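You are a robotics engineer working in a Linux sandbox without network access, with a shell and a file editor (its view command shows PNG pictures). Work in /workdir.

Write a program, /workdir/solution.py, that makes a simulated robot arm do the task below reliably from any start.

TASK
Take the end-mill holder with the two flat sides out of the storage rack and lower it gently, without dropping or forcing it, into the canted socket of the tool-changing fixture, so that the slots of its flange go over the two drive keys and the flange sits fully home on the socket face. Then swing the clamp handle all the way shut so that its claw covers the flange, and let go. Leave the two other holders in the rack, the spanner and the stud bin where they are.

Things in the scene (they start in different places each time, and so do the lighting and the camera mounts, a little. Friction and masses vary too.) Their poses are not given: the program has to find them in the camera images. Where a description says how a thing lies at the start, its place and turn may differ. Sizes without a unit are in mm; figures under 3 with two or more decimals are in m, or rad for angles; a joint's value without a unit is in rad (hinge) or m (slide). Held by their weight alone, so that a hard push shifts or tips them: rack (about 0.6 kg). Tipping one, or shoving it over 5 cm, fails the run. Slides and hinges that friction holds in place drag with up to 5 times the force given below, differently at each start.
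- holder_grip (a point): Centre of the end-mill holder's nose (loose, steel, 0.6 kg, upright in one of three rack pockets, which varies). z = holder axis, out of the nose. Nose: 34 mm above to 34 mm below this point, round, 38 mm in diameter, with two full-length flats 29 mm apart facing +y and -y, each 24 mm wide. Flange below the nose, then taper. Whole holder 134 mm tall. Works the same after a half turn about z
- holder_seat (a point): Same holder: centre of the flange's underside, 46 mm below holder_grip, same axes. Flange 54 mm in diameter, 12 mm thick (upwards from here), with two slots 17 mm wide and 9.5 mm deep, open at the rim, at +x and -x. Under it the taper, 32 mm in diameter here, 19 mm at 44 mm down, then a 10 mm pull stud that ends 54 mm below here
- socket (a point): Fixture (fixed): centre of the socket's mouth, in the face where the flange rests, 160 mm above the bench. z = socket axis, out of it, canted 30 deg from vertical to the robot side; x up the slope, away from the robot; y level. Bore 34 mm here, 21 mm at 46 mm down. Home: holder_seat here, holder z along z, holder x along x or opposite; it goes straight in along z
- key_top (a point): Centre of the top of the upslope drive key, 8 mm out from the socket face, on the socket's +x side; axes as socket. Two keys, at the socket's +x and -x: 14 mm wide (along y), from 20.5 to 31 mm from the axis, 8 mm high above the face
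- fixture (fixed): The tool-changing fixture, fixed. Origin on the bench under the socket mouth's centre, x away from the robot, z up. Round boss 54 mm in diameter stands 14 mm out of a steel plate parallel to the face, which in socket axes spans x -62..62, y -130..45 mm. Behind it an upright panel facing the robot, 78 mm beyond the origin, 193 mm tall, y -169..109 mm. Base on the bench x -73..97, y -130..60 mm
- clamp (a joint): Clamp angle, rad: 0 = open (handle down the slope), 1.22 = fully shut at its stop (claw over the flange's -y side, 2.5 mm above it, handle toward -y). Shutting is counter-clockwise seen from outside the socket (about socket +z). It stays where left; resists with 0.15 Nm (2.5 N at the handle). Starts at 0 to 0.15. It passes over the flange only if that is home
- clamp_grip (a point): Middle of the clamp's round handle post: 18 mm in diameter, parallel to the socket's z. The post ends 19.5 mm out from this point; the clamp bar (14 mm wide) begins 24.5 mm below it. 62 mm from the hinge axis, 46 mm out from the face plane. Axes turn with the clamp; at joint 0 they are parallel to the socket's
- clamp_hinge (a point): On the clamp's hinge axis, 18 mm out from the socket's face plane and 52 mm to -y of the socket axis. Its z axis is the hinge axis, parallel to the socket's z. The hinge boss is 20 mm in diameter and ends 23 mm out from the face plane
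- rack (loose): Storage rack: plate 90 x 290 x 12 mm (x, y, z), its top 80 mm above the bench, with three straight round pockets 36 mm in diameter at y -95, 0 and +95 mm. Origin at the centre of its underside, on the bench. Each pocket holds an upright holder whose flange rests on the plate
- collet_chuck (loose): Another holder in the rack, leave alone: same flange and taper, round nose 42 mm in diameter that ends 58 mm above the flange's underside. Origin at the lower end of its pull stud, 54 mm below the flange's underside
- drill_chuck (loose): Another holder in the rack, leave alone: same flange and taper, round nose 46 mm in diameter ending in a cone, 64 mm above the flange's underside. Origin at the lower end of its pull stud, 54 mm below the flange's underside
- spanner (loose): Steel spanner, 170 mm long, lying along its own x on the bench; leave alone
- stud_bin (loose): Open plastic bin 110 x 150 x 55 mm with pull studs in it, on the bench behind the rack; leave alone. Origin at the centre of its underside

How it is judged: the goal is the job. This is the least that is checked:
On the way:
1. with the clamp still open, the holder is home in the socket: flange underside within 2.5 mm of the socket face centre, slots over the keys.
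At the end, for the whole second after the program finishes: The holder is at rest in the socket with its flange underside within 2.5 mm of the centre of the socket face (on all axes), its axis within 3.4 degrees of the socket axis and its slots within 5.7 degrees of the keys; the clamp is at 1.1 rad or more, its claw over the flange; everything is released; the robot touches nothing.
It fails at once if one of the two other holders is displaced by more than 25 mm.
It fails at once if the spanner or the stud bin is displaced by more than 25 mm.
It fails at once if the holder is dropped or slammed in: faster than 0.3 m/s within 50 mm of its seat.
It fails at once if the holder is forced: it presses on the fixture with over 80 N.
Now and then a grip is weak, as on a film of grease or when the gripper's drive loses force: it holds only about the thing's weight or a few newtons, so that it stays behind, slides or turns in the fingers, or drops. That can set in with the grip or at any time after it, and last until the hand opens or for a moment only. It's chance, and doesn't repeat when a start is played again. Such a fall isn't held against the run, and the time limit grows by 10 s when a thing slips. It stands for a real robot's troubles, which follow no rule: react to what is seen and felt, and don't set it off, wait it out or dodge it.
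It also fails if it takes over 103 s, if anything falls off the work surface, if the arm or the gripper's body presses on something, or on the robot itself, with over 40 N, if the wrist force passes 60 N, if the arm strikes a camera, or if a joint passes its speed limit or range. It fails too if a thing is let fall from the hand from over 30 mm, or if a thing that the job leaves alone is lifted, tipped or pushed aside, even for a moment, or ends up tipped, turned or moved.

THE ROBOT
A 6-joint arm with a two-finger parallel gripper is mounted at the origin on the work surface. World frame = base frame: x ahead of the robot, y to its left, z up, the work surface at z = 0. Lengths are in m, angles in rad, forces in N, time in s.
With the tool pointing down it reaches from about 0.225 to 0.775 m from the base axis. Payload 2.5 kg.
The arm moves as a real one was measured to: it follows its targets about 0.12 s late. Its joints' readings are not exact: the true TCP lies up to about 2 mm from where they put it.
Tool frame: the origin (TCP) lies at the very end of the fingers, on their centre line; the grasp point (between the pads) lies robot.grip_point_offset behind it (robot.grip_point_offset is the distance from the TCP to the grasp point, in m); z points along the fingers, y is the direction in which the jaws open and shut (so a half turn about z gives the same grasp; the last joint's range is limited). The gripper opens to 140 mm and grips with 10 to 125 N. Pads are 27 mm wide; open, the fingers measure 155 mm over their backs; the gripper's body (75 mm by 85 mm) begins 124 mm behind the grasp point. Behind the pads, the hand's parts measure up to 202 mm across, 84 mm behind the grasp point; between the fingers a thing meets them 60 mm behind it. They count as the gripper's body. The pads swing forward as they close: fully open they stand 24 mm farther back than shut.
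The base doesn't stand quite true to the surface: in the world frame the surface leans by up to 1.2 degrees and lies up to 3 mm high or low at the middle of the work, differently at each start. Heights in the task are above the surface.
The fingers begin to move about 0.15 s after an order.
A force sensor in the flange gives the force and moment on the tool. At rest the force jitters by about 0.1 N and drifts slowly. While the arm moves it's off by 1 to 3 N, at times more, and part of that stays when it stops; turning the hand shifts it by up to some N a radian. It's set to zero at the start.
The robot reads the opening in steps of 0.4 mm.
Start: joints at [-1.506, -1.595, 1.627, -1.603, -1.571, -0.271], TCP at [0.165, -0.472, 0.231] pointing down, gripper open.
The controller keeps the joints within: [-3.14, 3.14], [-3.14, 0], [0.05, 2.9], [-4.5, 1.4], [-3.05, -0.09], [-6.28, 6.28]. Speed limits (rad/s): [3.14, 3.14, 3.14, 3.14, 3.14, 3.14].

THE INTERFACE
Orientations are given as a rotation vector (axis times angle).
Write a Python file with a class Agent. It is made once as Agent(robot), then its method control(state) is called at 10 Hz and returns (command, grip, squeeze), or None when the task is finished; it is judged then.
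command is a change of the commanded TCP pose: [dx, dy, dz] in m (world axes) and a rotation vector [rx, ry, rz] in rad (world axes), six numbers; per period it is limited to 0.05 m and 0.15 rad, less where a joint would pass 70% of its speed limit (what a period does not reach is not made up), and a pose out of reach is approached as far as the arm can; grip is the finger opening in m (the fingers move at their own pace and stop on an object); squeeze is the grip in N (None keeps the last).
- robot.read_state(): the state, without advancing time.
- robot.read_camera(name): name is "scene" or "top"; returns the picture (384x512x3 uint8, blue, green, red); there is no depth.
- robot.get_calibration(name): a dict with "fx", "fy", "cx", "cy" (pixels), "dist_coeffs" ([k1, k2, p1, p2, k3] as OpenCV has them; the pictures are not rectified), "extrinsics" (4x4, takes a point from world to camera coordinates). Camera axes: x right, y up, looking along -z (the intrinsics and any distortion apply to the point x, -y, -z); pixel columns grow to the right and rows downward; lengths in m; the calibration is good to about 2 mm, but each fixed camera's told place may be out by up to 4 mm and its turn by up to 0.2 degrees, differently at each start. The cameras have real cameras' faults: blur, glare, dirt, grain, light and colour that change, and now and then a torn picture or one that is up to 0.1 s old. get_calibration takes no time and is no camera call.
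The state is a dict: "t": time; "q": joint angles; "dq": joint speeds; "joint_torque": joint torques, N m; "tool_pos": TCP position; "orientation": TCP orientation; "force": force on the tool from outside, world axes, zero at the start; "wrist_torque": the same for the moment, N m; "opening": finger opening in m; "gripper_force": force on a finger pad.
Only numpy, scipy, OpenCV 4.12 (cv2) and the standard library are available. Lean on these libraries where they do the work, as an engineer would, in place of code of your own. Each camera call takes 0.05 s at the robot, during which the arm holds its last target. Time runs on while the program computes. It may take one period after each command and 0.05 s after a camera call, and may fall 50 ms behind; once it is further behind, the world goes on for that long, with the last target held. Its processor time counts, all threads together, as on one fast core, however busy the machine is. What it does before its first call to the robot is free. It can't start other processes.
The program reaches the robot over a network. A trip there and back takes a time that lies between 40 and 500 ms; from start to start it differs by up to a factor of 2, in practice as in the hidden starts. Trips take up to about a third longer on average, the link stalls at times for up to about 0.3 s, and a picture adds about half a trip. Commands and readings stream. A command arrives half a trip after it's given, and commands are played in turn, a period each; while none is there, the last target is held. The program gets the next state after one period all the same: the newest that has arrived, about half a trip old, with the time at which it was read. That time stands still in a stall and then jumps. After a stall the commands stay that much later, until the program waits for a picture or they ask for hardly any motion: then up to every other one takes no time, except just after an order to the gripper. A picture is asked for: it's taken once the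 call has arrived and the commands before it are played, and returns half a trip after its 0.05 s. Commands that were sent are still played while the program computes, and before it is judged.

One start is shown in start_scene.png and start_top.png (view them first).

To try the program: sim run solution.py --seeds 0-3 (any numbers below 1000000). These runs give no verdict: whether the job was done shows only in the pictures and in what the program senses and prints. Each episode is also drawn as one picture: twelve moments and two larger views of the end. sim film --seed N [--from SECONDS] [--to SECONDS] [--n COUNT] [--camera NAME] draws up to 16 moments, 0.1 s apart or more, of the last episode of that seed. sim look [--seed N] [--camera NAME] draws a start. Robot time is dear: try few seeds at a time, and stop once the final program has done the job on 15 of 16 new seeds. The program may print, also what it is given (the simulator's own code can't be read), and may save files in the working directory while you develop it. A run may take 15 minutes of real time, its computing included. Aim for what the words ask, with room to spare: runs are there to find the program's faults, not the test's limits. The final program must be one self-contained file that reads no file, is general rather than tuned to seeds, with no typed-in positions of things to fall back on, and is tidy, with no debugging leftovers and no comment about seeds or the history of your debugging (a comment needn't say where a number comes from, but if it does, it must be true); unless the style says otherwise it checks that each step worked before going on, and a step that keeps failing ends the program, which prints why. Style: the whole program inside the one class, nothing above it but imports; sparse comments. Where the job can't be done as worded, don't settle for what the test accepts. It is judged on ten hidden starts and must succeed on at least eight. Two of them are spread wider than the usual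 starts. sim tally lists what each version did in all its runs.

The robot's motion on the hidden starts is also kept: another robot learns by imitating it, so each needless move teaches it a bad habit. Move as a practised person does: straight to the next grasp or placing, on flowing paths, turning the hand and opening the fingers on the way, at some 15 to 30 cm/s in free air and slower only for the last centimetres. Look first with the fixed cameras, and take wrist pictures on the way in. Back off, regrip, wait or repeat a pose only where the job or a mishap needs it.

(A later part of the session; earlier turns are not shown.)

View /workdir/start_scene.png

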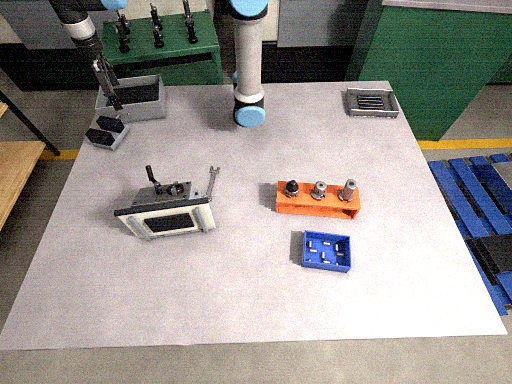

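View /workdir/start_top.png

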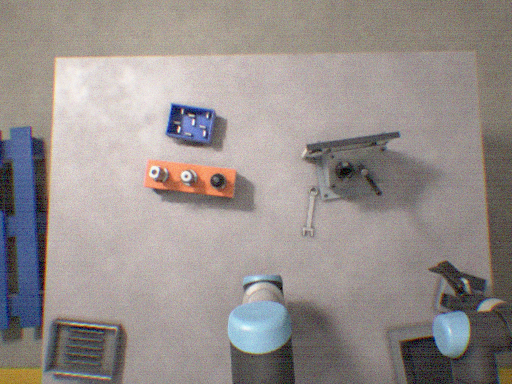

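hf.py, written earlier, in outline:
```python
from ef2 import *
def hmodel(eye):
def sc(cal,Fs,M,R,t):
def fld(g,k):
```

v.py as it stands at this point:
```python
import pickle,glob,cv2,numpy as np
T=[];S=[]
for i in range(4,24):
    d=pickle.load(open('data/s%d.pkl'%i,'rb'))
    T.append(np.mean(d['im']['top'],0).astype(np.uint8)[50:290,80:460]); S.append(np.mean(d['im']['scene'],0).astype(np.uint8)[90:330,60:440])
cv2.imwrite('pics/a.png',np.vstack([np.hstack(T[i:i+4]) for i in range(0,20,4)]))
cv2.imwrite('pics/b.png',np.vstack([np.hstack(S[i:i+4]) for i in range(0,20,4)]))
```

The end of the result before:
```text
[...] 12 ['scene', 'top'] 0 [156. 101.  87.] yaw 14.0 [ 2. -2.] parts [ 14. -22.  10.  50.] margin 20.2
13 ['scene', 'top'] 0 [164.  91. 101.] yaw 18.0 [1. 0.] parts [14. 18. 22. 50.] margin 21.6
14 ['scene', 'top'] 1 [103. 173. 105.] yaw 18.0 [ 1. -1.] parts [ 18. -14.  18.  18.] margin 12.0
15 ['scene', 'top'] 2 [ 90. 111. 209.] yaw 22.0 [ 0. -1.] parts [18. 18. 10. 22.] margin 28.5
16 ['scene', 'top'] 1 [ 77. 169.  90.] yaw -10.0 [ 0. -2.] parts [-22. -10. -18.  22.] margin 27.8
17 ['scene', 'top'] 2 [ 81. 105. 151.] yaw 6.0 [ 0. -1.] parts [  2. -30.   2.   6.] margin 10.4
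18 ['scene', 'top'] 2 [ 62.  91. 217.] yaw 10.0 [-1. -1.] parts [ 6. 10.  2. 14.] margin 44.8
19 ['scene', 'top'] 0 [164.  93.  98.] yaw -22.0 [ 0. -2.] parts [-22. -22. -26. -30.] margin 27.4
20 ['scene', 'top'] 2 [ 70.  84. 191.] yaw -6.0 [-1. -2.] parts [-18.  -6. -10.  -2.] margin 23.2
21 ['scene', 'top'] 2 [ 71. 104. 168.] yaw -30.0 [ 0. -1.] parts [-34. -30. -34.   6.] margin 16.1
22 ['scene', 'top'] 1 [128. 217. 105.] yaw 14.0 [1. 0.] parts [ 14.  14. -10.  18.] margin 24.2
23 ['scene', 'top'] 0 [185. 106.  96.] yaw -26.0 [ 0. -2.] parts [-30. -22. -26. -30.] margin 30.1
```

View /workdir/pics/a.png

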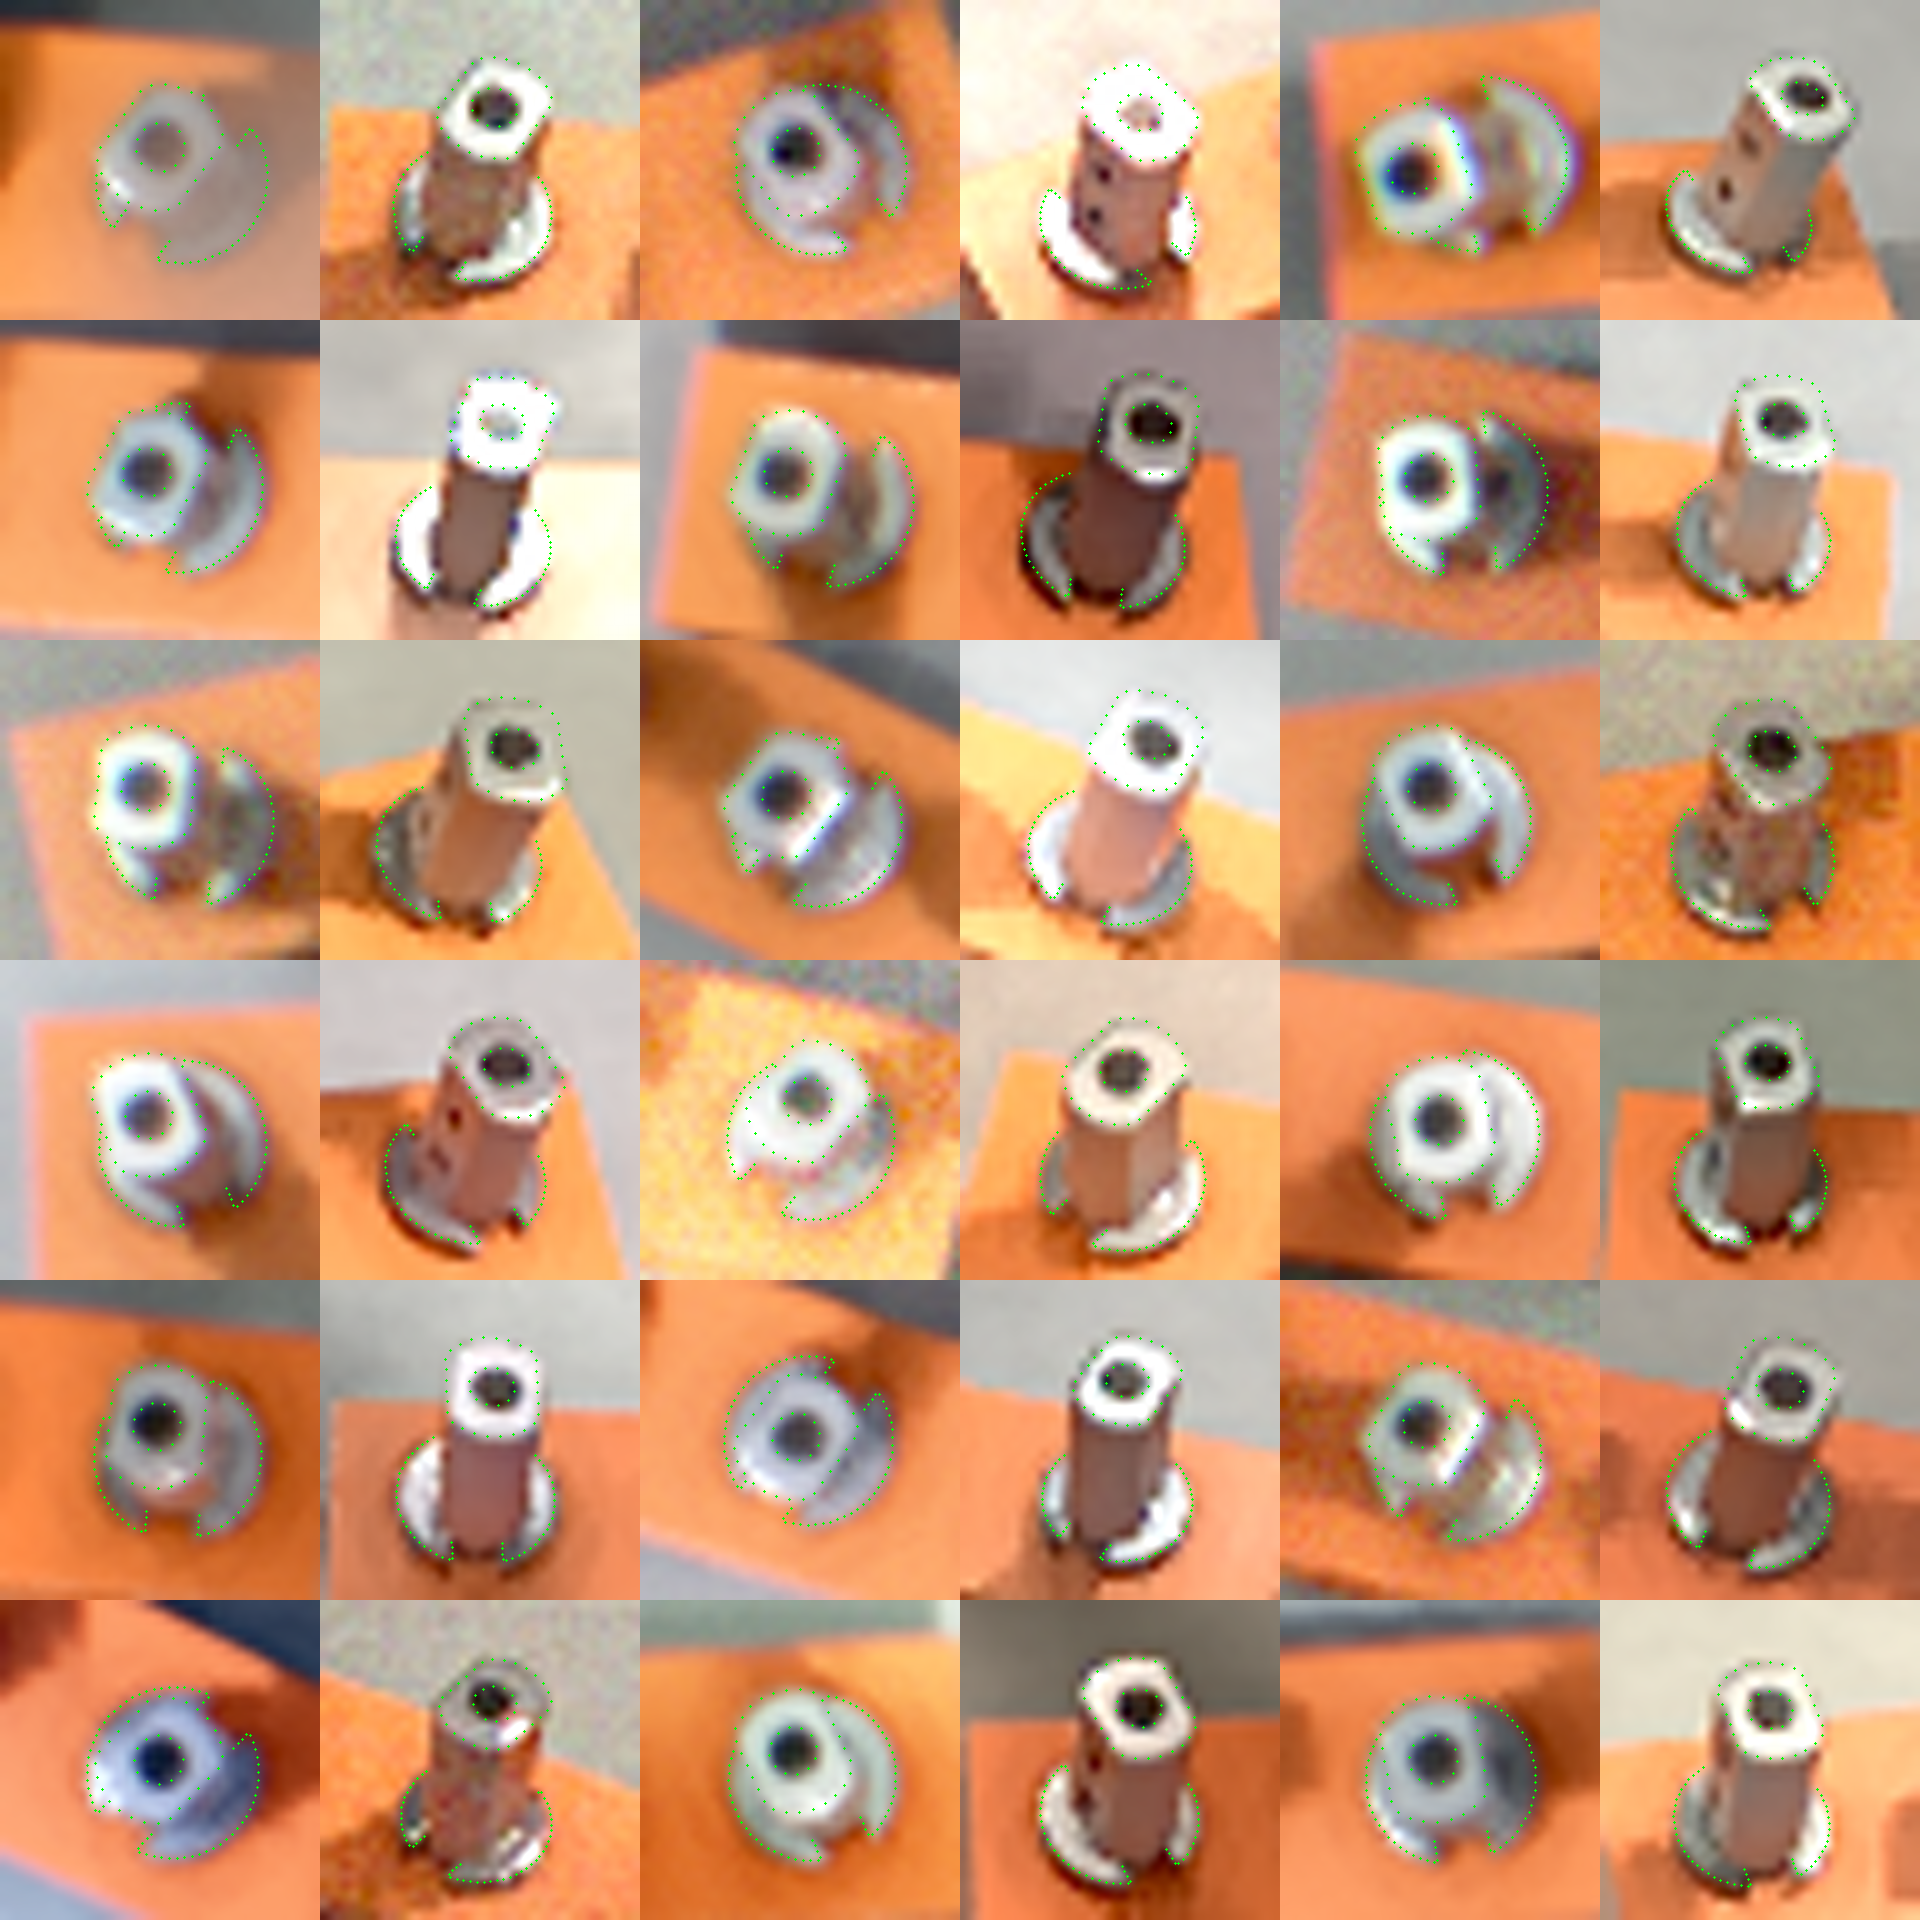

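```bash
cd /workdir; cat > cf.py <<'E'
from hf import *
def cmodel(eye):
    e=eye[:2]-[62,0];e/=np.linalg.norm(e);s=np.array([-e[1],e[0]])*9;c=np.array([62,0])
    a=np.degrees(np.arctan2(e[1],e[0]))
    post=[path([[*(c+s),24],[*(c+s),65]],-1,3),path([[*(c-s),65],[*(c-s),24]],-1,3),path(arc((62,0,65.5),9,a+90,a+270,6),-1,3)]
    bar=[path([(14,-7,19),(52,-7,19)],-1,3),path([(52,7,19),(14,7,19)],-1,3)]
    return np.vstack(post),np.vstack(bar)
o=pickle.load(open('st.pkl','rb'));rows=[];np.set_printoptions(linewidth=200,suppress=True);A=[]
for i in range(24):
    cal,im,_=load(i);po,cs=o[i];R,t=po[0];g,_=chans(im);F={n:[fld(np.log(g[n]+20),.06)] for n in im}
    c=t+R@sock((0,-52,0))*1e-3;an=np.radians(np.arange(170,290,.5));S=[]
    def ey(n,Rh): E=cs[n]['extrinsics'];return Rh.T@(-E[:3,:3].T@E[:3,3]-c)*1e3
    for a in an:
        Rh=R@RS@Rz(a);S.append([sc(cs[n],F[n],M,Rh,c[None])[0] for n in im for M in cmodel(ey(n,Rh))])
    S=np.array(S);a=an[S.sum(1).argmax()];print(i,np.degrees(a).round(1),np.degrees(an[S.argmax(0)]),S.max(0).round(),np.median(S.sum(1)).round());A.append(np.degrees(a))
    r=[];Rh=R@RS@Rz(a)
    for n in('top','scene'):
        uv0=np.round(proj(cs[n],c+Rh@[.04,0,.03]));v=crop(im[n],uv0,24,6)
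        for u in proj(cs[n],np.vstack(cmodel(ey(n,Rh)))[:,:3]@Rh.T*1e-3+c): cv2.circle(v,tuple(np.int32((u-uv0+24.5)*6)),1,(0,255,0),-1)
        r.append(v)
    rows.append(np.hstack(r))
print(np.sort(A).round(1))
cv2.imwrite('pics/a.png',np.hstack([np.vstack(rows[k:k+3]) for k in(0,3,6)]))
E
python3 cf.py
```

View /workdir/pics/a.png

```text
0 206.0 [206.  205.5 206.  206. ] [31. 24. 25. 21.] -14.0
1 207.5 [208.  207.5 207.  208.5] [31. 19. 24. 14.] -18.0
2 207.0 [206.5 205.  207.  207.5] [32. 23. 21. 21.] -18.0
3 208.0 [205.5 203.5 208.  208. ] [33. 24. 17. 20.] -17.0
4 204.0 [204.  203.5 204.  204.5] [31. 21. 11. 17.] -17.0
5 200.5 [201.  201.5 200.  200.5] [31. 26. 21. 20.] -14.0
6 205.0 [205.5 208.  205.  206. ] [31. 21. 20. 19.] -16.0
7 203.0 [200.5 201.  203.  204. ] [33. 24. 16. 19.] -15.0
8 203.0 [203.  203.5 203.5 175.5] [31. 20. 11.  7.] -8.0
9 201.0 [200.5 200.  201.  202. ] [32. 24. 24. 20.] -18.0
10 206.0 [207.  207.5 205.  206.5] [32. 24. 26. 18.] -15.0
11 205.0 [205.  204.5 204.5 205.5] [32. 21. 15. 12.] -16.0
12 201.0 [200. 197. 201. 202.] [32. 22. 27. 22.] -13.0
13 202.0 [202.  202.  201.5 202.5] [32. 23. 25. 18.] -16.0
14 204.5 [207.  204.5 202.  205. ] [33. 24. 12. 15.] -10.0
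15 208.0 [207.  205.5 208.  209.5] [32. 22. 28. 21.] -18.0
16 208.5 [208.5 208.  208.5 210.5] [32. 23. 25. 17.] -13.0
17 203.0 [202.5 201.5 203.  204.5] [32. 24. 28. 17.] -18.0
18 205.5 [205.5 207.  203.5 208.5] [31. 19.  0.  8.] -18.0
19 202.5 [202.  201.5 202.5 202.5] [32. 24. 27. 18.] -11.0
20 209.0 [207.5 206.5 209.5 207. ] [32. 22. 19.  5.] -13.0
21 203.5 [202.5 202.5 203.5 205. ] [33. 24. 12. 19.] -12.0
22 202.5 [202.  202.  203.  203.5] [34. 23. 16. 19.] -15.0
23 207.0 [205.5 208.5 207.  208.5] [32. 23. 28. 19.] -14.0
[200.5 201.  201.  202.  202.5 202.5 203.  203.  203.  203.5 204.  204.5 205.  205.  205.5 206.  206.  207.  207.  207.5 208.  208.  208.5 209. ]
```

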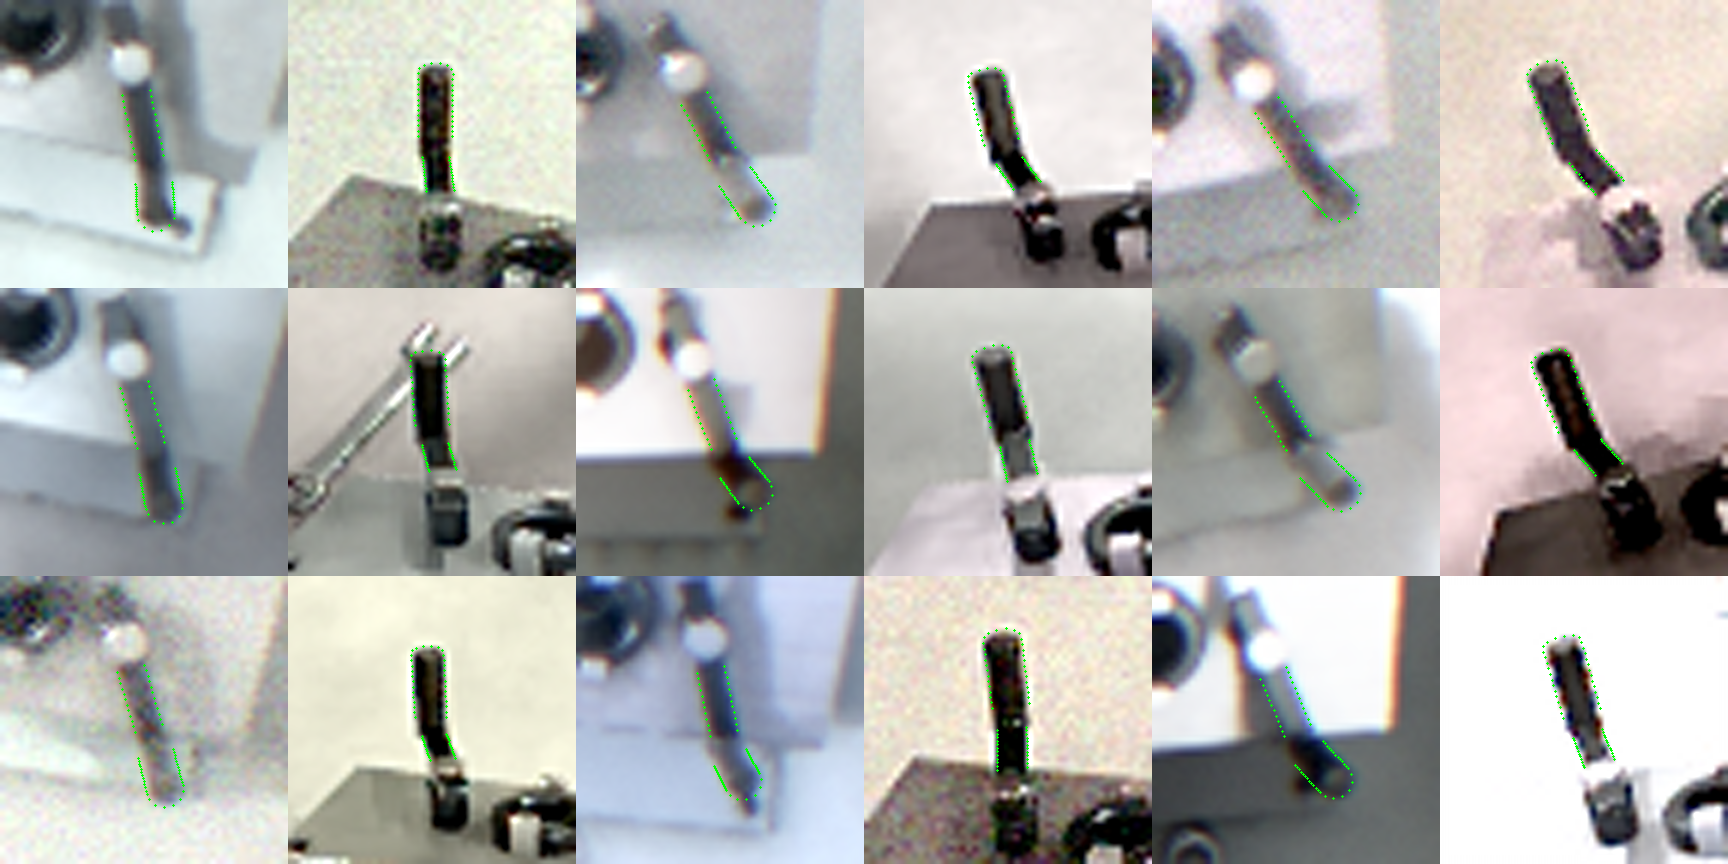

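```bash
cd /workdir; cat > head.py <<'E'
import itertools

import cv2
import numpy as np
from scipy.optimize import least_squares
from scipy.spatial.transform import Rotation, Slerp


class Agent:
    """Moves the end-mill holder from the rack into the canted socket and shuts the clamp.

    A pose is a pair (rotation matrix, position in m). Edge models are in mm.
    """

    CAMERAS = ("top", "scene")
    DT = 0.1
    UP = np.array([0.0, 0.0, 1.0])
    CANT = Rotation.from_euler("y", -30, degrees=True).as_matrix()
    FLIP = np.diag([1.0, -1.0, -1.0])  # tool axes in the axes of the thing gripped
    POCKETS = (-0.095, 0.0, 0.095)
    GRIP_HEIGHT = 0.025  # TCP above the flange's underside
    HINGE = np.array([0.0, -0.052, 0.0])
    HANDLE_RADIUS = 0.062
    HANDLE_OPEN = np.radians(200)  # bearing of the handle about the socket's z
    CLAMP_SHUT = 1.22

    class Failure(Exception):
        pass

    def __init__(self, robot):
        self.robot = robot
        self.calibration = {name: robot.get_calibration(name) for name in self.CAMERAS}
        self.state = robot.read_state()
        self.rot, self.pos = self.tool_pose()
        self.grip, self.squeeze = self.state["opening"], 40.0
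        self.steps = self.job()

    def control(self, state):
        self.state = state
        try:
            rot, pos = next(self.steps)
        except StopIteration:
            return None
        except self.Failure as reason:
            print(f"Stopped: {reason}")
            return None
        command = np.r_[pos - self.pos, Rotation.from_matrix(rot @ self.rot.T).as_rotvec()]
        self.rot, self.pos = rot, pos
        return command, self.grip, self.squeeze

E
cat > vision.py <<'E'
    # Edge models: rows of point, tangent and polarity (+1 brighter on the left, 0 unknown)

    @staticmethod
    def turn(angle):
        c, s = np.cos(angle), np.sin(angle)
        return np.array([[c, -s, 0.0], [s, c, 0.0], [0.0, 0.0, 1.0]])

    @staticmethod
    def edge(corners, polarity=0, step=7):
        rows = []
        for a, b in itertools.pairwise(np.array(corners, float)):
            length = np.linalg.norm(b - a)
            n = max(int(length / step), 1)
            points = a + np.outer((np.arange(n) + 0.5) / n, b - a)
            rows.append(np.c_[points, np.tile([*(b - a) / length, polarity], (n, 1))])
        return np.vstack(rows)

    @staticmethod
    def arc(centre, radius, start=0, stop=360, n=12):
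        a = np.radians(np.linspace(start, stop, n + 1))
        return np.array(centre) + radius * np.c_[np.cos(a), np.sin(a), 0 * a]

    @staticmethod
    def rectangle(x0, x1, y0, y1, z):
        return [(x0, y0, z), (x1, y0, z), (x1, y1, z), (x0, y1, z), (x0, y0, z)]

    def fixture_models(self):
        edge, arc, rectangle = self.edge, self.arc, self.rectangle

        def canted(corners, *args):
            return edge(np.array(corners) @ self.CANT.T + [0, 0, 160], *args)

        plate = canted([(62, 45, -14), (-62, 45, -14), (-62, -130, -14), (62, -130, -14)])
        bolts = [canted(arc((x, y, -12.5), 5, n=8), -1) for x, y in ((50, 34), (-50, 34), (50, -119))]
        top = [
            edge(rectangle(76, 95, -169, 109, 193)),  # cap of the panel
            canted(arc((0, 0, -5), 26, 30, 150, 8), -1),  # boss
            canted(arc((0, 0, 0), 26, 210, 330, 8), -1),
            canted(arc((0, 0, 0), 17), -1),  # bore
            canted(arc((0, -52, 23), 10), 1),  # hinge
            canted(rectangle(20.5, 31, -7, 7, 8), 1, 4),  # key
            edge(arc((-59, 45, 12), 6, n=8), -1),  # bolt in the base
        ]
        scene = [
            edge(rectangle(77, 97.5, -169, 109, 193)),
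            canted(arc((0, 0, -14), 26, -70, -20, 6), -1),
            canted(arc((0, 0, -14), 26, 20, 100, 6), -1),
            edge([(97, -95, 155), (97, 38, 155)], 1),  # dark box on the panel's back
            edge([(97, 38, 150), (97, 38, 60)], 1),
            edge([(97, 35, 51), (97, -101, 51)], 1),
            edge([(97, -101.5, 55), (97, -101.5, 130)], 1),
        ]
        return {"top": np.vstack([plate, *bolts, *top]), "scene": np.vstack([plate, *bolts, *scene])}

    def rack_model(self, camera, rot, pos):
        corners = np.array(list(itertools.product((-45, 45), (-145, 145), (0, 80))), float)
        pixels = np.float32(self.project(camera, corners @ rot.T * 1e-3 + pos))
        hull = cv2.convexHull(pixels, returnPoints=False, clockwise=True).ravel()
        return self.edge(corners[[*hull, hull[0]]], 1)

    def nose_model(self):
        ends = [self.arc((0, 0, 80), 19, a - 49.7, a + 49.7, 8) for a in (0, 180)]
        outline = self.edge(np.vstack([*ends, ends[0][:1]]), 0, 4)
        return np.vstack([outline, self.edge(self.arc((0, 0, 80), 7.5), -1, 4)])

    def flange_model(self, eye):
        half = np.vstack([(17.5, 8.5, 12), self.arc((0, 0, 12), 27, 18.3, 161.7, 14), (-17.5, 8.5, 12)])
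        rim = np.vstack([self.edge(half, 0, 3), self.edge(half * [-1, -1, 1], 0, 3)])
        sight = eye - rim[:, :3]
        ray = rim[:, None, :2] + np.linspace(7, 68, 9)[:, None] * (sight[:, :2] / sight[:, 2:])[:, None]
        behind_nose = (np.linalg.norm(ray, axis=2) < 20) & (abs(ray[..., 1]) < 15.5)
        return rim[~behind_nose.any(1)]

    def handle_model(self, eye):
        facing = np.degrees(np.arctan2(eye[1], eye[0] - 62))
        end = self.arc((62, 0, 65.5), 9, facing + 90, facing + 270, 6)
        post = np.vstack([end[0] - [0, 0, 41], end, end[-1] - [0, 0, 41]])
        bar = [(14, -7, 19), (52, -7, 19)], [(52, 7, 19), (14, 7, 19)]
        return np.vstack([self.edge(corners, -1, 3) for corners in (post, *bar)])

    # Vision

    @staticmethod
    def project(camera, points):
        local = points @ camera["extrinsics"][:3, :3].T + camera["extrinsics"][:3, 3]
        x, y = -local[..., 0] / local[..., 2], local[..., 1] / local[..., 2]
        k1, k2, p1, p2, k3 = camera["dist_coeffs"]
        r2 = x * x + y * y
        radial = 1 + r2 * (k1 + r2 * (k2 + r2 * k3))
        u = x * radial + 2 * p1 * x * y + p2 * (r2 + 2 * x * x)
        v = y * radial + 2 * p2 * x * y + p1 * (r2 + 2 * y * y)
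        return np.stack([camera["fx"] * u + camera["cx"], camera["fy"] * v + camera["cy"]], -1)

    @staticmethod
    def eye(camera, rot, pos):
        return rot.T @ (np.linalg.inv(camera["extrinsics"])[:3, 3] - pos) * 1e3

    @staticmethod
    def sample(image, pixels):
        return cv2.remap(image, np.float32(pixels), None, cv2.INTER_CUBIC)

    @staticmethod
    def gradients(image, blur, floor):
        """Gradient field in which every clear edge has about unit length."""
        image = cv2.GaussianBlur(image, (0, 0), blur)
        field = np.dstack([cv2.Scharr(image, cv2.CV_32F, 1, 0), cv2.Scharr(image, cv2.CV_32F, 0, 1)]) / 32
        size = np.linalg.norm(field, axis=2, keepdims=True)
        return field / np.hypot(size, 2.5 * np.median(size) + floor)

    def look(self, frames):
        """Brightness and orangeness of the mean picture of each camera."""
        grey, orange = {}, {}
        for name in self.CAMERAS:
            image = np.mean([self.robot.read_camera(name) for _ in range(frames)], 0, dtype=np.float32)
            balanced = image / np.median(image[100:280, 100:410], (0, 1))
            grey[name] = image.mean(2)
            orange[name] = balanced[..., 2] - balanced[..., 0]
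        return grey, orange

    def outline(self, camera, model, rot, pos):
        points = pos[..., None, :] + model[:, :3] @ rot.T * 1e-3
        pixels = self.project(camera, points)
        along = self.project(camera, points + model[:, 3:6] @ rot.T * 1e-3) - pixels
        return pixels, along[..., ::-1] * [1, -1] / np.linalg.norm(along, axis=-1, keepdims=True)

    def match(self, camera, field, model, rot, places):
        """Agreement, from -1 to 1, of each model point with the picture at each of the places."""
        pixels, normal = self.outline(camera, model, rot, np.atleast_2d(places))
        seen = self.sample(field, pixels)
        across = seen[..., 0] * normal[..., 0] + seen[..., 1] * normal[..., 1]
        along = seen[..., 0] * normal[..., 1] - seen[..., 1] * normal[..., 0]
        return across * np.where(model[:, 6] == 0, across, abs(across) * model[:, 6]) - along**2

    def search(self, fields, models, xs, ys, zs, yaws, thin):
        places = np.stack(np.meshgrid(xs, ys, zs), -1).reshape(-1, 3)
        scores = np.array([
            sum(self.match(self.calibration[n], fields[n], models[n][::thin], self.turn(yaw), places).mean(1)
                for n in self.CAMERAS) for yaw in yaws])
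        i, j = np.unravel_index(scores.argmax(), scores.shape)
        return np.r_[places[j], yaws[i]], scores.max() / len(self.CAMERAS)

    def search_near(self, fields, models, guess, step):
        near = np.arange(-3, 4) * step
        return self.search(fields, models, *(value + near for value in guess[:3]), guess[3] + 5 * near, 2)

    def find_fixture(self, grey, models):
        wide, sharp = ({n: self.gradients(np.log(grey[n] + 20), blur, 0.02 / blur) for n in grey} for blur in (1.5, 0.9))
        guess, _ = self.search(wide, models, np.arange(0.3, 0.84, 0.009), np.arange(-0.5, 0.3, 0.009), [0],
                               np.radians(np.arange(-36, 37, 4)), 5)
        return self.search_near(sharp, models, guess, 0.003)

    def find_rack(self, orange):
        cell, corner = 0.003, np.array([0.15, -0.55])
        x, y = np.meshgrid(corner[0] + cell * np.arange(235), corner[1] + cell * np.arange(380))
        plan = self.sample(orange["top"], self.project(self.calibration["top"], np.dstack([x, y, 0 * x + 0.08])))
        plan = cv2.GaussianBlur(plan, (0, 0), 1)
        mask = np.uint8(plan > 0.35 * np.percentile(plan, 99))
        blobs, _ = cv2.findContours(mask, cv2.RETR_EXTERNAL, cv2.CHAIN_APPROX_SIMPLE)
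        centre, (width, height), angle = cv2.minAreaRect(max(blobs, key=cv2.contourArea))
        yaw = np.radians((angle + 90 * (width < height)) % 180 - 90)
        pos = np.r_[corner + cell * np.array(centre), 0]
        models = {n: self.rack_model(self.calibration[n], self.turn(yaw), pos) for n in orange}
        fields = {n: self.gradients(orange[n], 1.2, 0.02) for n in orange}
        guess, _ = self.search_near(fields, models, np.r_[pos, yaw], 0.008)
        return *self.search_near(fields, models, guess, 0.003), models

    def nearest_edges(self, image, camera, model, pose, reach):
        pixels, normal = self.outline(camera, model, *pose)
        offsets = np.arange(-4, 4.01, 0.1)
        profile = self.sample(image, pixels[:, None] + offsets[:, None] * normal[:, None])
        rise, offsets = profile[:, 10:] - profile[:, :-10], offsets[5:-5]
        rise = np.where(model[:, 6:] == 0, abs(rise), rise * model[:, 6:])
        peak = (rise[:, 1:-1] >= rise[:, 2:]) & (rise[:, 1:-1] >= rise[:, :-2])
        rise = np.maximum(rise, 0) * np.pad(peak, ((0, 0), (1, 1))) * np.exp(-0.5 * (offsets / reach) ** 2)
        strength = rise.max(1)
        weight = strength / (strength + 0.5 * np.median(strength) + 1e-9)
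        return pixels + offsets[rise.argmax(1), None] * normal, normal, weight

    def adjust(self, guesses, views):
        """Fits the things' poses, the bench's height and lean and the cameras' errors together."""
        middle = np.mean(guesses, 0)[:3] * [1, 1, 0]
        spread = np.r_[0.003, 0.01, 0.01, ([0.0015] * 3 + [0.002] * 3) * 2]

        def unpack(p):
            lean = Rotation.from_rotvec([p[7], p[8], 0]).as_matrix()
            poses = [(lean @ self.turn(yaw), middle + lean @ ([x, y, p[6]] - middle)) for x, y, yaw in p[:6].reshape(2, 3)]
            cameras = {}
            for name, error in zip(self.CAMERAS, p[9:].reshape(2, 6)):
                shift = np.eye(4)
                shift[:3] = np.c_[Rotation.from_rotvec(error[:3]).as_matrix(), error[3:]]
                cameras[name] = dict(self.calibration[name], extrinsics=shift @ self.calibration[name]["extrinsics"])
            return poses, cameras

        def misfit(p, edges):
            poses, cameras = unpack(p)
            return np.concatenate([
                ((self.project(cameras[n], model[:, :3] @ poses[k][0].T * 1e-3 + poses[k][1]) - pixels) * normal).sum(1)
                for (k, n, model, _), (pixels, normal, _) in zip(views, edges)])

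        p = np.r_[np.array(guesses)[:, [0, 1, 3]].ravel(), np.mean(guesses, 0)[2], np.zeros(14)]
        for reach in (2.5, 1.5, 1.0, 0.8):
            poses, cameras = unpack(p)
            edges = [self.nearest_edges(image, cameras[n], model, poses[k], reach) for k, n, model, image in views]
            for _ in range(2):
                weight = np.concatenate([e[2] for e in edges]) / np.hypot(1, misfit(p, edges) / (0.4 * reach)) / 0.6
                p = least_squares(lambda q: np.r_[misfit(q, edges) * weight, q[6:] / spread], p, method="lm", max_nfev=50).x
        return unpack(p)

    def find_holder(self, grey, orange, seats):
        """Pose of the holder near the best of the given seat poses, and how well its nose matches."""
        fields = {n: (self.gradients(np.log(grey[n] + 20), 0.6, 0.06), self.gradients(orange[n], 0.6, 0.15)) for n in grey}
        nose = self.nose_model()
        near = np.linspace(-0.002, 0.002, 5)
        shifts = np.stack(np.meshgrid(near, near, [0]), -1).reshape(-1, 3)

        def score(name, model, rot, places):
            camera, (light, colour) = self.cameras[name], fields[name]
            return (self.match(camera, light, model, rot, places).sum(1)
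                    + self.match(camera, colour, model[model[:, 6] == 0], rot, places).sum(1))

        def nose_score(rot, places):
            return sum(score(n, nose, rot, places) for n in fields) / (2 * len(nose))

        def quality(seat):
            return max(nose_score(seat[0] @ self.turn(a), seat[1] + shifts).max() for a in np.radians(np.arange(0, 180, 15)))

        qualities = [quality(seat) for seat in seats]
        rot, pos = seats[np.argmax(qualities)]
        yaws = np.radians(np.arange(-90, 90, 3))
        scores = np.array([
            sum(score(n, np.vstack([nose, self.flange_model(self.eye(self.cameras[n], r, pos))]), r, pos + shifts) for n in fields)
            for r in (rot @ self.turn(a) for a in yaws)])
        belief = np.exp((scores - scores.max()) / 3)
        yaw = np.angle(belief.sum(1) @ np.exp(2j * yaws)) / 2
        return (rot @ self.turn(yaw), pos + belief.sum(0) @ shifts / belief.sum()), qualities

    def find_clamp(self, grey, socket):
        fields = {n: self.gradients(np.log(grey[n] + 20), 0.6, 0.06) for n in grey}
        hinge = socket[1] + socket[0] @ self.HINGE
        angles = np.arange(-0.1, 1.35, 0.015)
        scores = [
            sum(self.match(camera, fields[n], self.handle_model(self.eye(camera, rot, hinge)), rot, hinge).mean()
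                for n, camera in self.cameras.items())
            for rot in (socket[0] @ self.turn(self.HANDLE_OPEN + a) for a in angles)]
        return angles[np.argmax(scores)], max(scores)

    def survey(self):
        grey, orange = self.look(2)
        models = self.fixture_models()
        fixture, fixture_score = self.find_fixture(grey, models)
        rack, rack_score, rack_models = self.find_rack(orange)
        views = [(k, n, model[n], cv2.GaussianBlur(image[n], (0, 0), 0.6))
                 for k, (model, image) in enumerate(((models, grey), (rack_models, orange))) for n in self.CAMERAS]
        (fixture, rack), self.cameras = self.adjust([fixture, rack], views)
        self.socket = fixture[0] @ self.CANT, fixture[1] + fixture[0] @ [0, 0, 0.16]
        self.pockets = [(rack[0], rack[1] + rack[0] @ [0, y, 0.08]) for y in self.POCKETS]
        self.holder, q = self.find_holder(grey, orange, self.pockets)
        self.clamp, cq = self.find_clamp(grey, self.socket)
        print('scores',np.round([fixture_score,rack_score,*q,cq],2),'socket',self.socket[1].round(4),'holder',self.holder[1].round(4),np.degrees(Rotation.from_matrix(rack[0].T@self.holder[0]).as_rotvec()[2]).round(1),'clamp',round(self.clamp,3))
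E
cat > motion.py <<'E'
    def tool_pose(self):
        return Rotation.from_rotvec(self.state["orientation"]).as_matrix(), np.array(self.state["tool_pos"])

    def glide(self, points, rot, speed=0.28, end_speed=0.0, turning=(0.0, 0.8), blend=0.08):
        corners = np.vstack([self.pos, *points])
        path = [corners[0]]
        t = np.linspace(0, 1, 30)[:, None]
        for k in range(1, len(corners) - 1):
            before, corner, after = corners[k - 1:k + 2]
            a, b = (corner + (p - corner) * min(0.5, blend / np.linalg.norm(p - corner)) for p in (before, after))
            path.extend((1 - t) ** 2 * a + 2 * t * (1 - t) * corner + t**2 * b)
        path = np.vstack([*path, corners[-1]])
        along = np.r_[0, np.cumsum(np.linalg.norm(np.diff(path, axis=0), axis=1))]
        s = np.linspace(0, along[-1], 200)
        acc = 0.4
        v = np.minimum(speed, np.minimum(np.sqrt(2 * acc * s), np.sqrt(end_speed**2 + 2 * acc*.6 * (s[-1] - s))))
        times = np.r_[0, np.cumsum(2 * np.diff(s) / (v[1:] + v[:-1]))]
        slerp = Slerp([0, 1], Rotation.from_matrix([self.rot, rot]))
        for now in np.linspace(0, times[-1], int(np.ceil(times[-1] / self.DT)) + 1)[1:]:
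            d = np.interp(now, times, s)
            u = np.interp(d / s[-1], turning, (0, 1))
            yield slerp(u * u * (3 - 2 * u)).as_matrix(), np.array([np.interp(d, along, c) for c in path.T])

    def hold(self, n):
        for _ in range(n):
            yield self.rot, self.pos

    def job(self):
        self.survey()
        R, p = self.holder
        S, c = self.socket
        if R[:, 0] @ S[:, 0] < 0: R = R @ self.turn(np.pi)
        g = p + R[:, 2] * self.GRIP_HEIGHT
        self.grip = 0.06; self.phase='reach'
        yield from self.glide([g + R[:, 2] * 0.16, g], R @ self.FLIP)
        self.grip = 0.0; self.phase='close'
        yield from self.hold(20)
        self.phase='carry'
        z = S[:, 2]
        yield from self.glide([g + R[:, 2] * 0.21, c + z * 0.19, c + z * (0.06 + self.GRIP_HEIGHT)], S @ self.FLIP, turning=(0.2, 0.85), blend=0.06)
        self.phase='hover'
        yield from self.hold(10)
        f0 = self.state['force'].copy(); self.phase='ins'
        for i in range(200):
            h = (self.pos - c) @ z - self.GRIP_HEIGHT
            f = S.T @ (self.state['force'] - f0)
            if f[2] > 12 or h < -0.008: break
            lat = np.sign(f[:2]) * np.maximum(abs(f[:2]) - 3, 0) * 1e-5
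            yield self.rot, self.pos + S @ np.r_[lat, -(0.002 if h > 0.035 else 0.001 if h > 0.012 else 0.0004)]
        self.phase='seated'
        yield from self.hold(10)
        self.grip = 0.045; self.phase='open'
        yield from self.hold(10)
        def post(a):
            r = S @ self.turn(self.HANDLE_OPEN + a)
            return r @ self.turn(np.pi) @ self.FLIP, c + S @ self.HINGE + r @ [self.HANDLE_RADIUS, 0, 0.034]
        r, q = post(self.clamp); self.phase='toclamp'
        yield from self.glide([self.pos + z * 0.08, q + z * 0.07, q], r, turning=(0.3, 0.7))
        self.grip = 0.0; self.squeeze = 15; self.phase='close2'
        yield from self.hold(12)
        self.phase='swing'
        for a in np.linspace(self.clamp, 1.22, 25): yield post(a)
        self.phase='shut'
        yield from self.hold(10)
        self.grip = 0.04
        yield from self.hold(8)
        yield from self.glide([self.pos + z * 0.08], self.rot)

E
cat > log.py <<'E'

import pickle, time, os
Base = Agent
class Agent(Base):
    def __init__(s, robot):
        s.log=[]; s.pics=[]; s.phase=''
        class Rb:
            def __getattr__(_, k): return getattr(robot,k)
            def read_camera(_, n):
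                im=robot.read_camera(n); s.pics.append((len(s.log),n,im)); return im
        Base.__init__(s, Rb())
    def control(s, st):
        out = Base.control(s, st)
        names=[];g=s.steps
        while g is not None and getattr(g,'gi_frame',None) is not None:
            names.append(g.gi_code.co_name); g=g.gi_yieldfrom
        s.log.append(dict(st, cp=s.pos, cr=s.rot, grip=s.grip, sq=s.squeeze, phase=s.phase or '/'.join(names[1:3]), S=getattr(s,'socket',None)))
        if out is None or len(s.log)%100==0 and st['t']>60:
            f='/workdir/logs/l_%d.pkl'%(abs(s.calibration['top']['extrinsics'][0,3])*1e9)
            pickle.dump(dict(log=s.log,pics=s.pics,cal=s.calibration,cams=getattr(s,'cameras',None),socket=getattr(s,'socket0',getattr(s,'socket',None)),pockets=getattr(s,'pockets',None)),open(f,'wb'))
            print('LOG',f)
        return out
E
cat > go.sh <<'E'
#!/bin/bash
cd /workdir; mkdir -p logs
cat head.py motion.py vision.py > solution.py; cat solution.py ${2:-log.py} > dev.py
sim run dev.py --seeds $1 > o.txt; grep -v LOG o.txt
python3 - <<'P'
import re,os
for blk in re.split(r'(?=^seed )',open('o.txt').read(),flags=re.M):
    m=re.match(r'seed (\d+)',blk);f=re.search(r'LOG (\S+)',blk)
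    if m and f: os.rename(f[1],'logs/s%s.pkl'%m[1])
P
E
chmod +x go.sh
cat > show.py <<'E'
import sys,pickle,numpy as np
from scipy.spatial.transform import Rotation as Ro
d=pickle.load(open('logs/s%s.pkl'%sys.argv[1],'rb'));S,c=d['socket']
t0,t1=(float(sys.argv[2]),float(sys.argv[3])) if len(sys.argv)>3 else (0,999);k=int(sys.argv[4]) if len(sys.argv)>4 else 1
f=lambda v,n=1:' '.join('%6.*f'%(n,x) for x in v)
for i,l in enumerate(d['log']):
    if t0<=l['t']<=t1 and i%k==0:
        R=Ro.from_rotvec(l['orientation']).as_matrix()@np.diag([1,-1,-1])
        print('%5.2f %-14s'%(l['t'],l['phase'][:14]),'c',f(S.T@(l['cp']-c)*1e3-[0,0,25]),'m',f(S.T@(l['tool_pos']-c)*1e3-[0,0,25]),'F',f(R.T@l['force']),'T',f(R.T@l['wrist_torque'],2),'o %.1f %.0f'%(l['opening']*1e3,l['gripper_force']))
E
cat head.py motion.py vision.py > solution.py
cat > off.py <<'E'
import sys,pickle,time,numpy as np
from solution import Agent
class R:
    def __init__(s,i): s.d=pickle.load(open('data/s%d.pkl'%i,'rb'));s.k={'top':0,'scene':0}
    def get_calibration(s,n): return s.d['cal'][n]
    def read_state(s): return dict(t=0,orientation=np.array([3.14,0,0]),tool_pos=np.zeros(3),opening=.14,force=np.zeros(3))
    def read_camera(s,n): s.k[n]+=1;return s.d['im'][n][s.k[n]%3]
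if __name__=='__main__':
  for i in range(24):
    a=Agent(R(i));t=time.process_time();print(i,end=' ');a.survey()
  print(time.process_time()-t)
E
OMP_NUM_THREADS=1 python3 off.py
```

```text
0 scores [0.67 0.78 0.7  0.2  0.17 1.79] socket [ 0.5875 -0.0952  0.1617] holder [0.5335 0.1408 0.085 ] -31.0 clamp 0.11
1 scores [0.5  0.83 0.22 0.87 0.32 1.55] socket [ 0.4992 -0.1381  0.1605] holder [0.449  0.2033 0.0821] -18.3 clamp 0.125
2 scores [0.7  0.85 0.11 0.29 0.93 1.67] socket [ 0.4752 -0.127   0.1578] holder [0.557  0.3068 0.085 ] -19.0 clamp 0.14
3 scores [0.73 0.87 0.11 0.39 0.97 1.63] socket [ 0.5584 -0.209   0.1573] holder [0.5349 0.2322 0.0809] 17.7 clamp 0.14
4 scores [0.67 0.88 0.84 0.17 0.05 1.38] socket [ 0.6611 -0.2099  0.1611] holder [0.5309 0.1485 0.083 ] 2.6 clamp 0.065
5 scores [0.58 0.83 0.12 0.78 0.3  1.71] socket [ 0.6723 -0.1707  0.1563] holder [0.4292 0.1212 0.0833] -14.6 clamp 0.005
6 scores [0.68 0.78 0.8  0.18 0.18 1.57] socket [ 0.6811 -0.1561  0.1581] holder [0.4939 0.1588 0.0812] 15.9 clamp 0.095
7 scores [0.67 0.87 0.05 0.36 0.76 1.61] socket [ 0.5787 -0.2118  0.1585] holder [0.5066 0.2532 0.0859] -9.3 clamp 0.05
8 scores [0.61 0.89 0.39 0.82 0.15 1.13] socket [ 0.6419 -0.2318  0.159 ] holder [0.5376 0.2154 0.0801] -6.4 clamp 0.05
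9 scores [0.74 0.81 0.82 0.07 0.27 1.75] socket [ 0.5775 -0.1514  0.1607] holder [0.5724 0.053  0.0807] -27.8 clamp 0.02
10 scores [0.63 0.85 0.28 0.88 0.25 1.74] socket [ 0.5511 -0.2196  0.1597] holder [0.4176 0.0983 0.0835] -13.0 clamp 0.11
11 scores [0.64 0.87 1.   0.06 0.03 1.41] socket [ 0.5326 -0.2119  0.1603] holder [0.506  0.1314 0.0776] 22.5 clamp 0.08
12 scores [0.68 0.85 0.17 0.18 0.9  1.81] socket [ 0.4979 -0.0916  0.16  ] holder [0.3429 0.3952 0.0752] 12.6 clamp 0.02
13 scores [0.72 0.86 0.24 0.07 0.79 1.72] socket [ 0.5644 -0.2171  0.1598] holder [0.4819 0.2181 0.0828] 19.6 clamp 0.035
14 scores [0.63 0.85 0.02 0.83 0.21 1.42] socket [ 0.6471 -0.2073  0.1634] holder [0.5773 0.1126 0.0794] 14.0 clamp 0.08
15 scores [0.73 0.89 0.97 0.27 0.12 1.82] socket [ 0.5701 -0.1458  0.1576] holder [0.4364 0.117  0.0805] 18.8 clamp 0.14
16 scores [0.53 0.83 0.13 0.85 0.13 1.67] socket [ 0.6574 -0.1238  0.1586] holder [0.5668 0.1964 0.0775] -13.5 clamp 0.155
17 scores [0.64 0.86 0.81 0.31 0.14 1.78] socket [ 0.5479 -0.1696  0.1561] holder [0.4984 0.1407 0.081 ] 2.4 clamp 0.05
18 scores [0.71 0.85 1.12 0.1  0.01 0.93] socket [ 0.6446 -0.0909  0.162 ] holder [0.5743 0.1252 0.0823] 9.1 clamp 0.11
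19 scores [0.67 0.91 0.14 0.26 0.82 1.77] socket [ 0.6923 -0.0938  0.1608] holder [0.5112 0.2505 0.0837] -25.8 clamp 0.05
20 scores [0.74 0.87 1.05 0.06 0.   1.35] socket [ 0.5935 -0.2767  0.1659] holder [0.5283 0.1705 0.0787] -8.7 clamp 0.17
21 scores [0.63 0.88 0.89 0.32 0.09 1.55] socket [ 0.6145 -0.1938  0.1619] holder [0.525  0.168  0.0809] -29.3 clamp 0.08
22 scores [0.66 0.89 0.07 1.07 0.34 1.58] socket [ 0.4785 -0.2005  0.1605] holder [0.4948 0.1601 0.0811] 13.7 clamp 0.05
23 scores [0.66 0.85 0.14 0.18 0.87 1.82] socket [ 0.6006 -0.3045  0.1653] holder [0.4981 0.3882 0.0802] -26.0 clamp 0.125
1.8266398330000015
```

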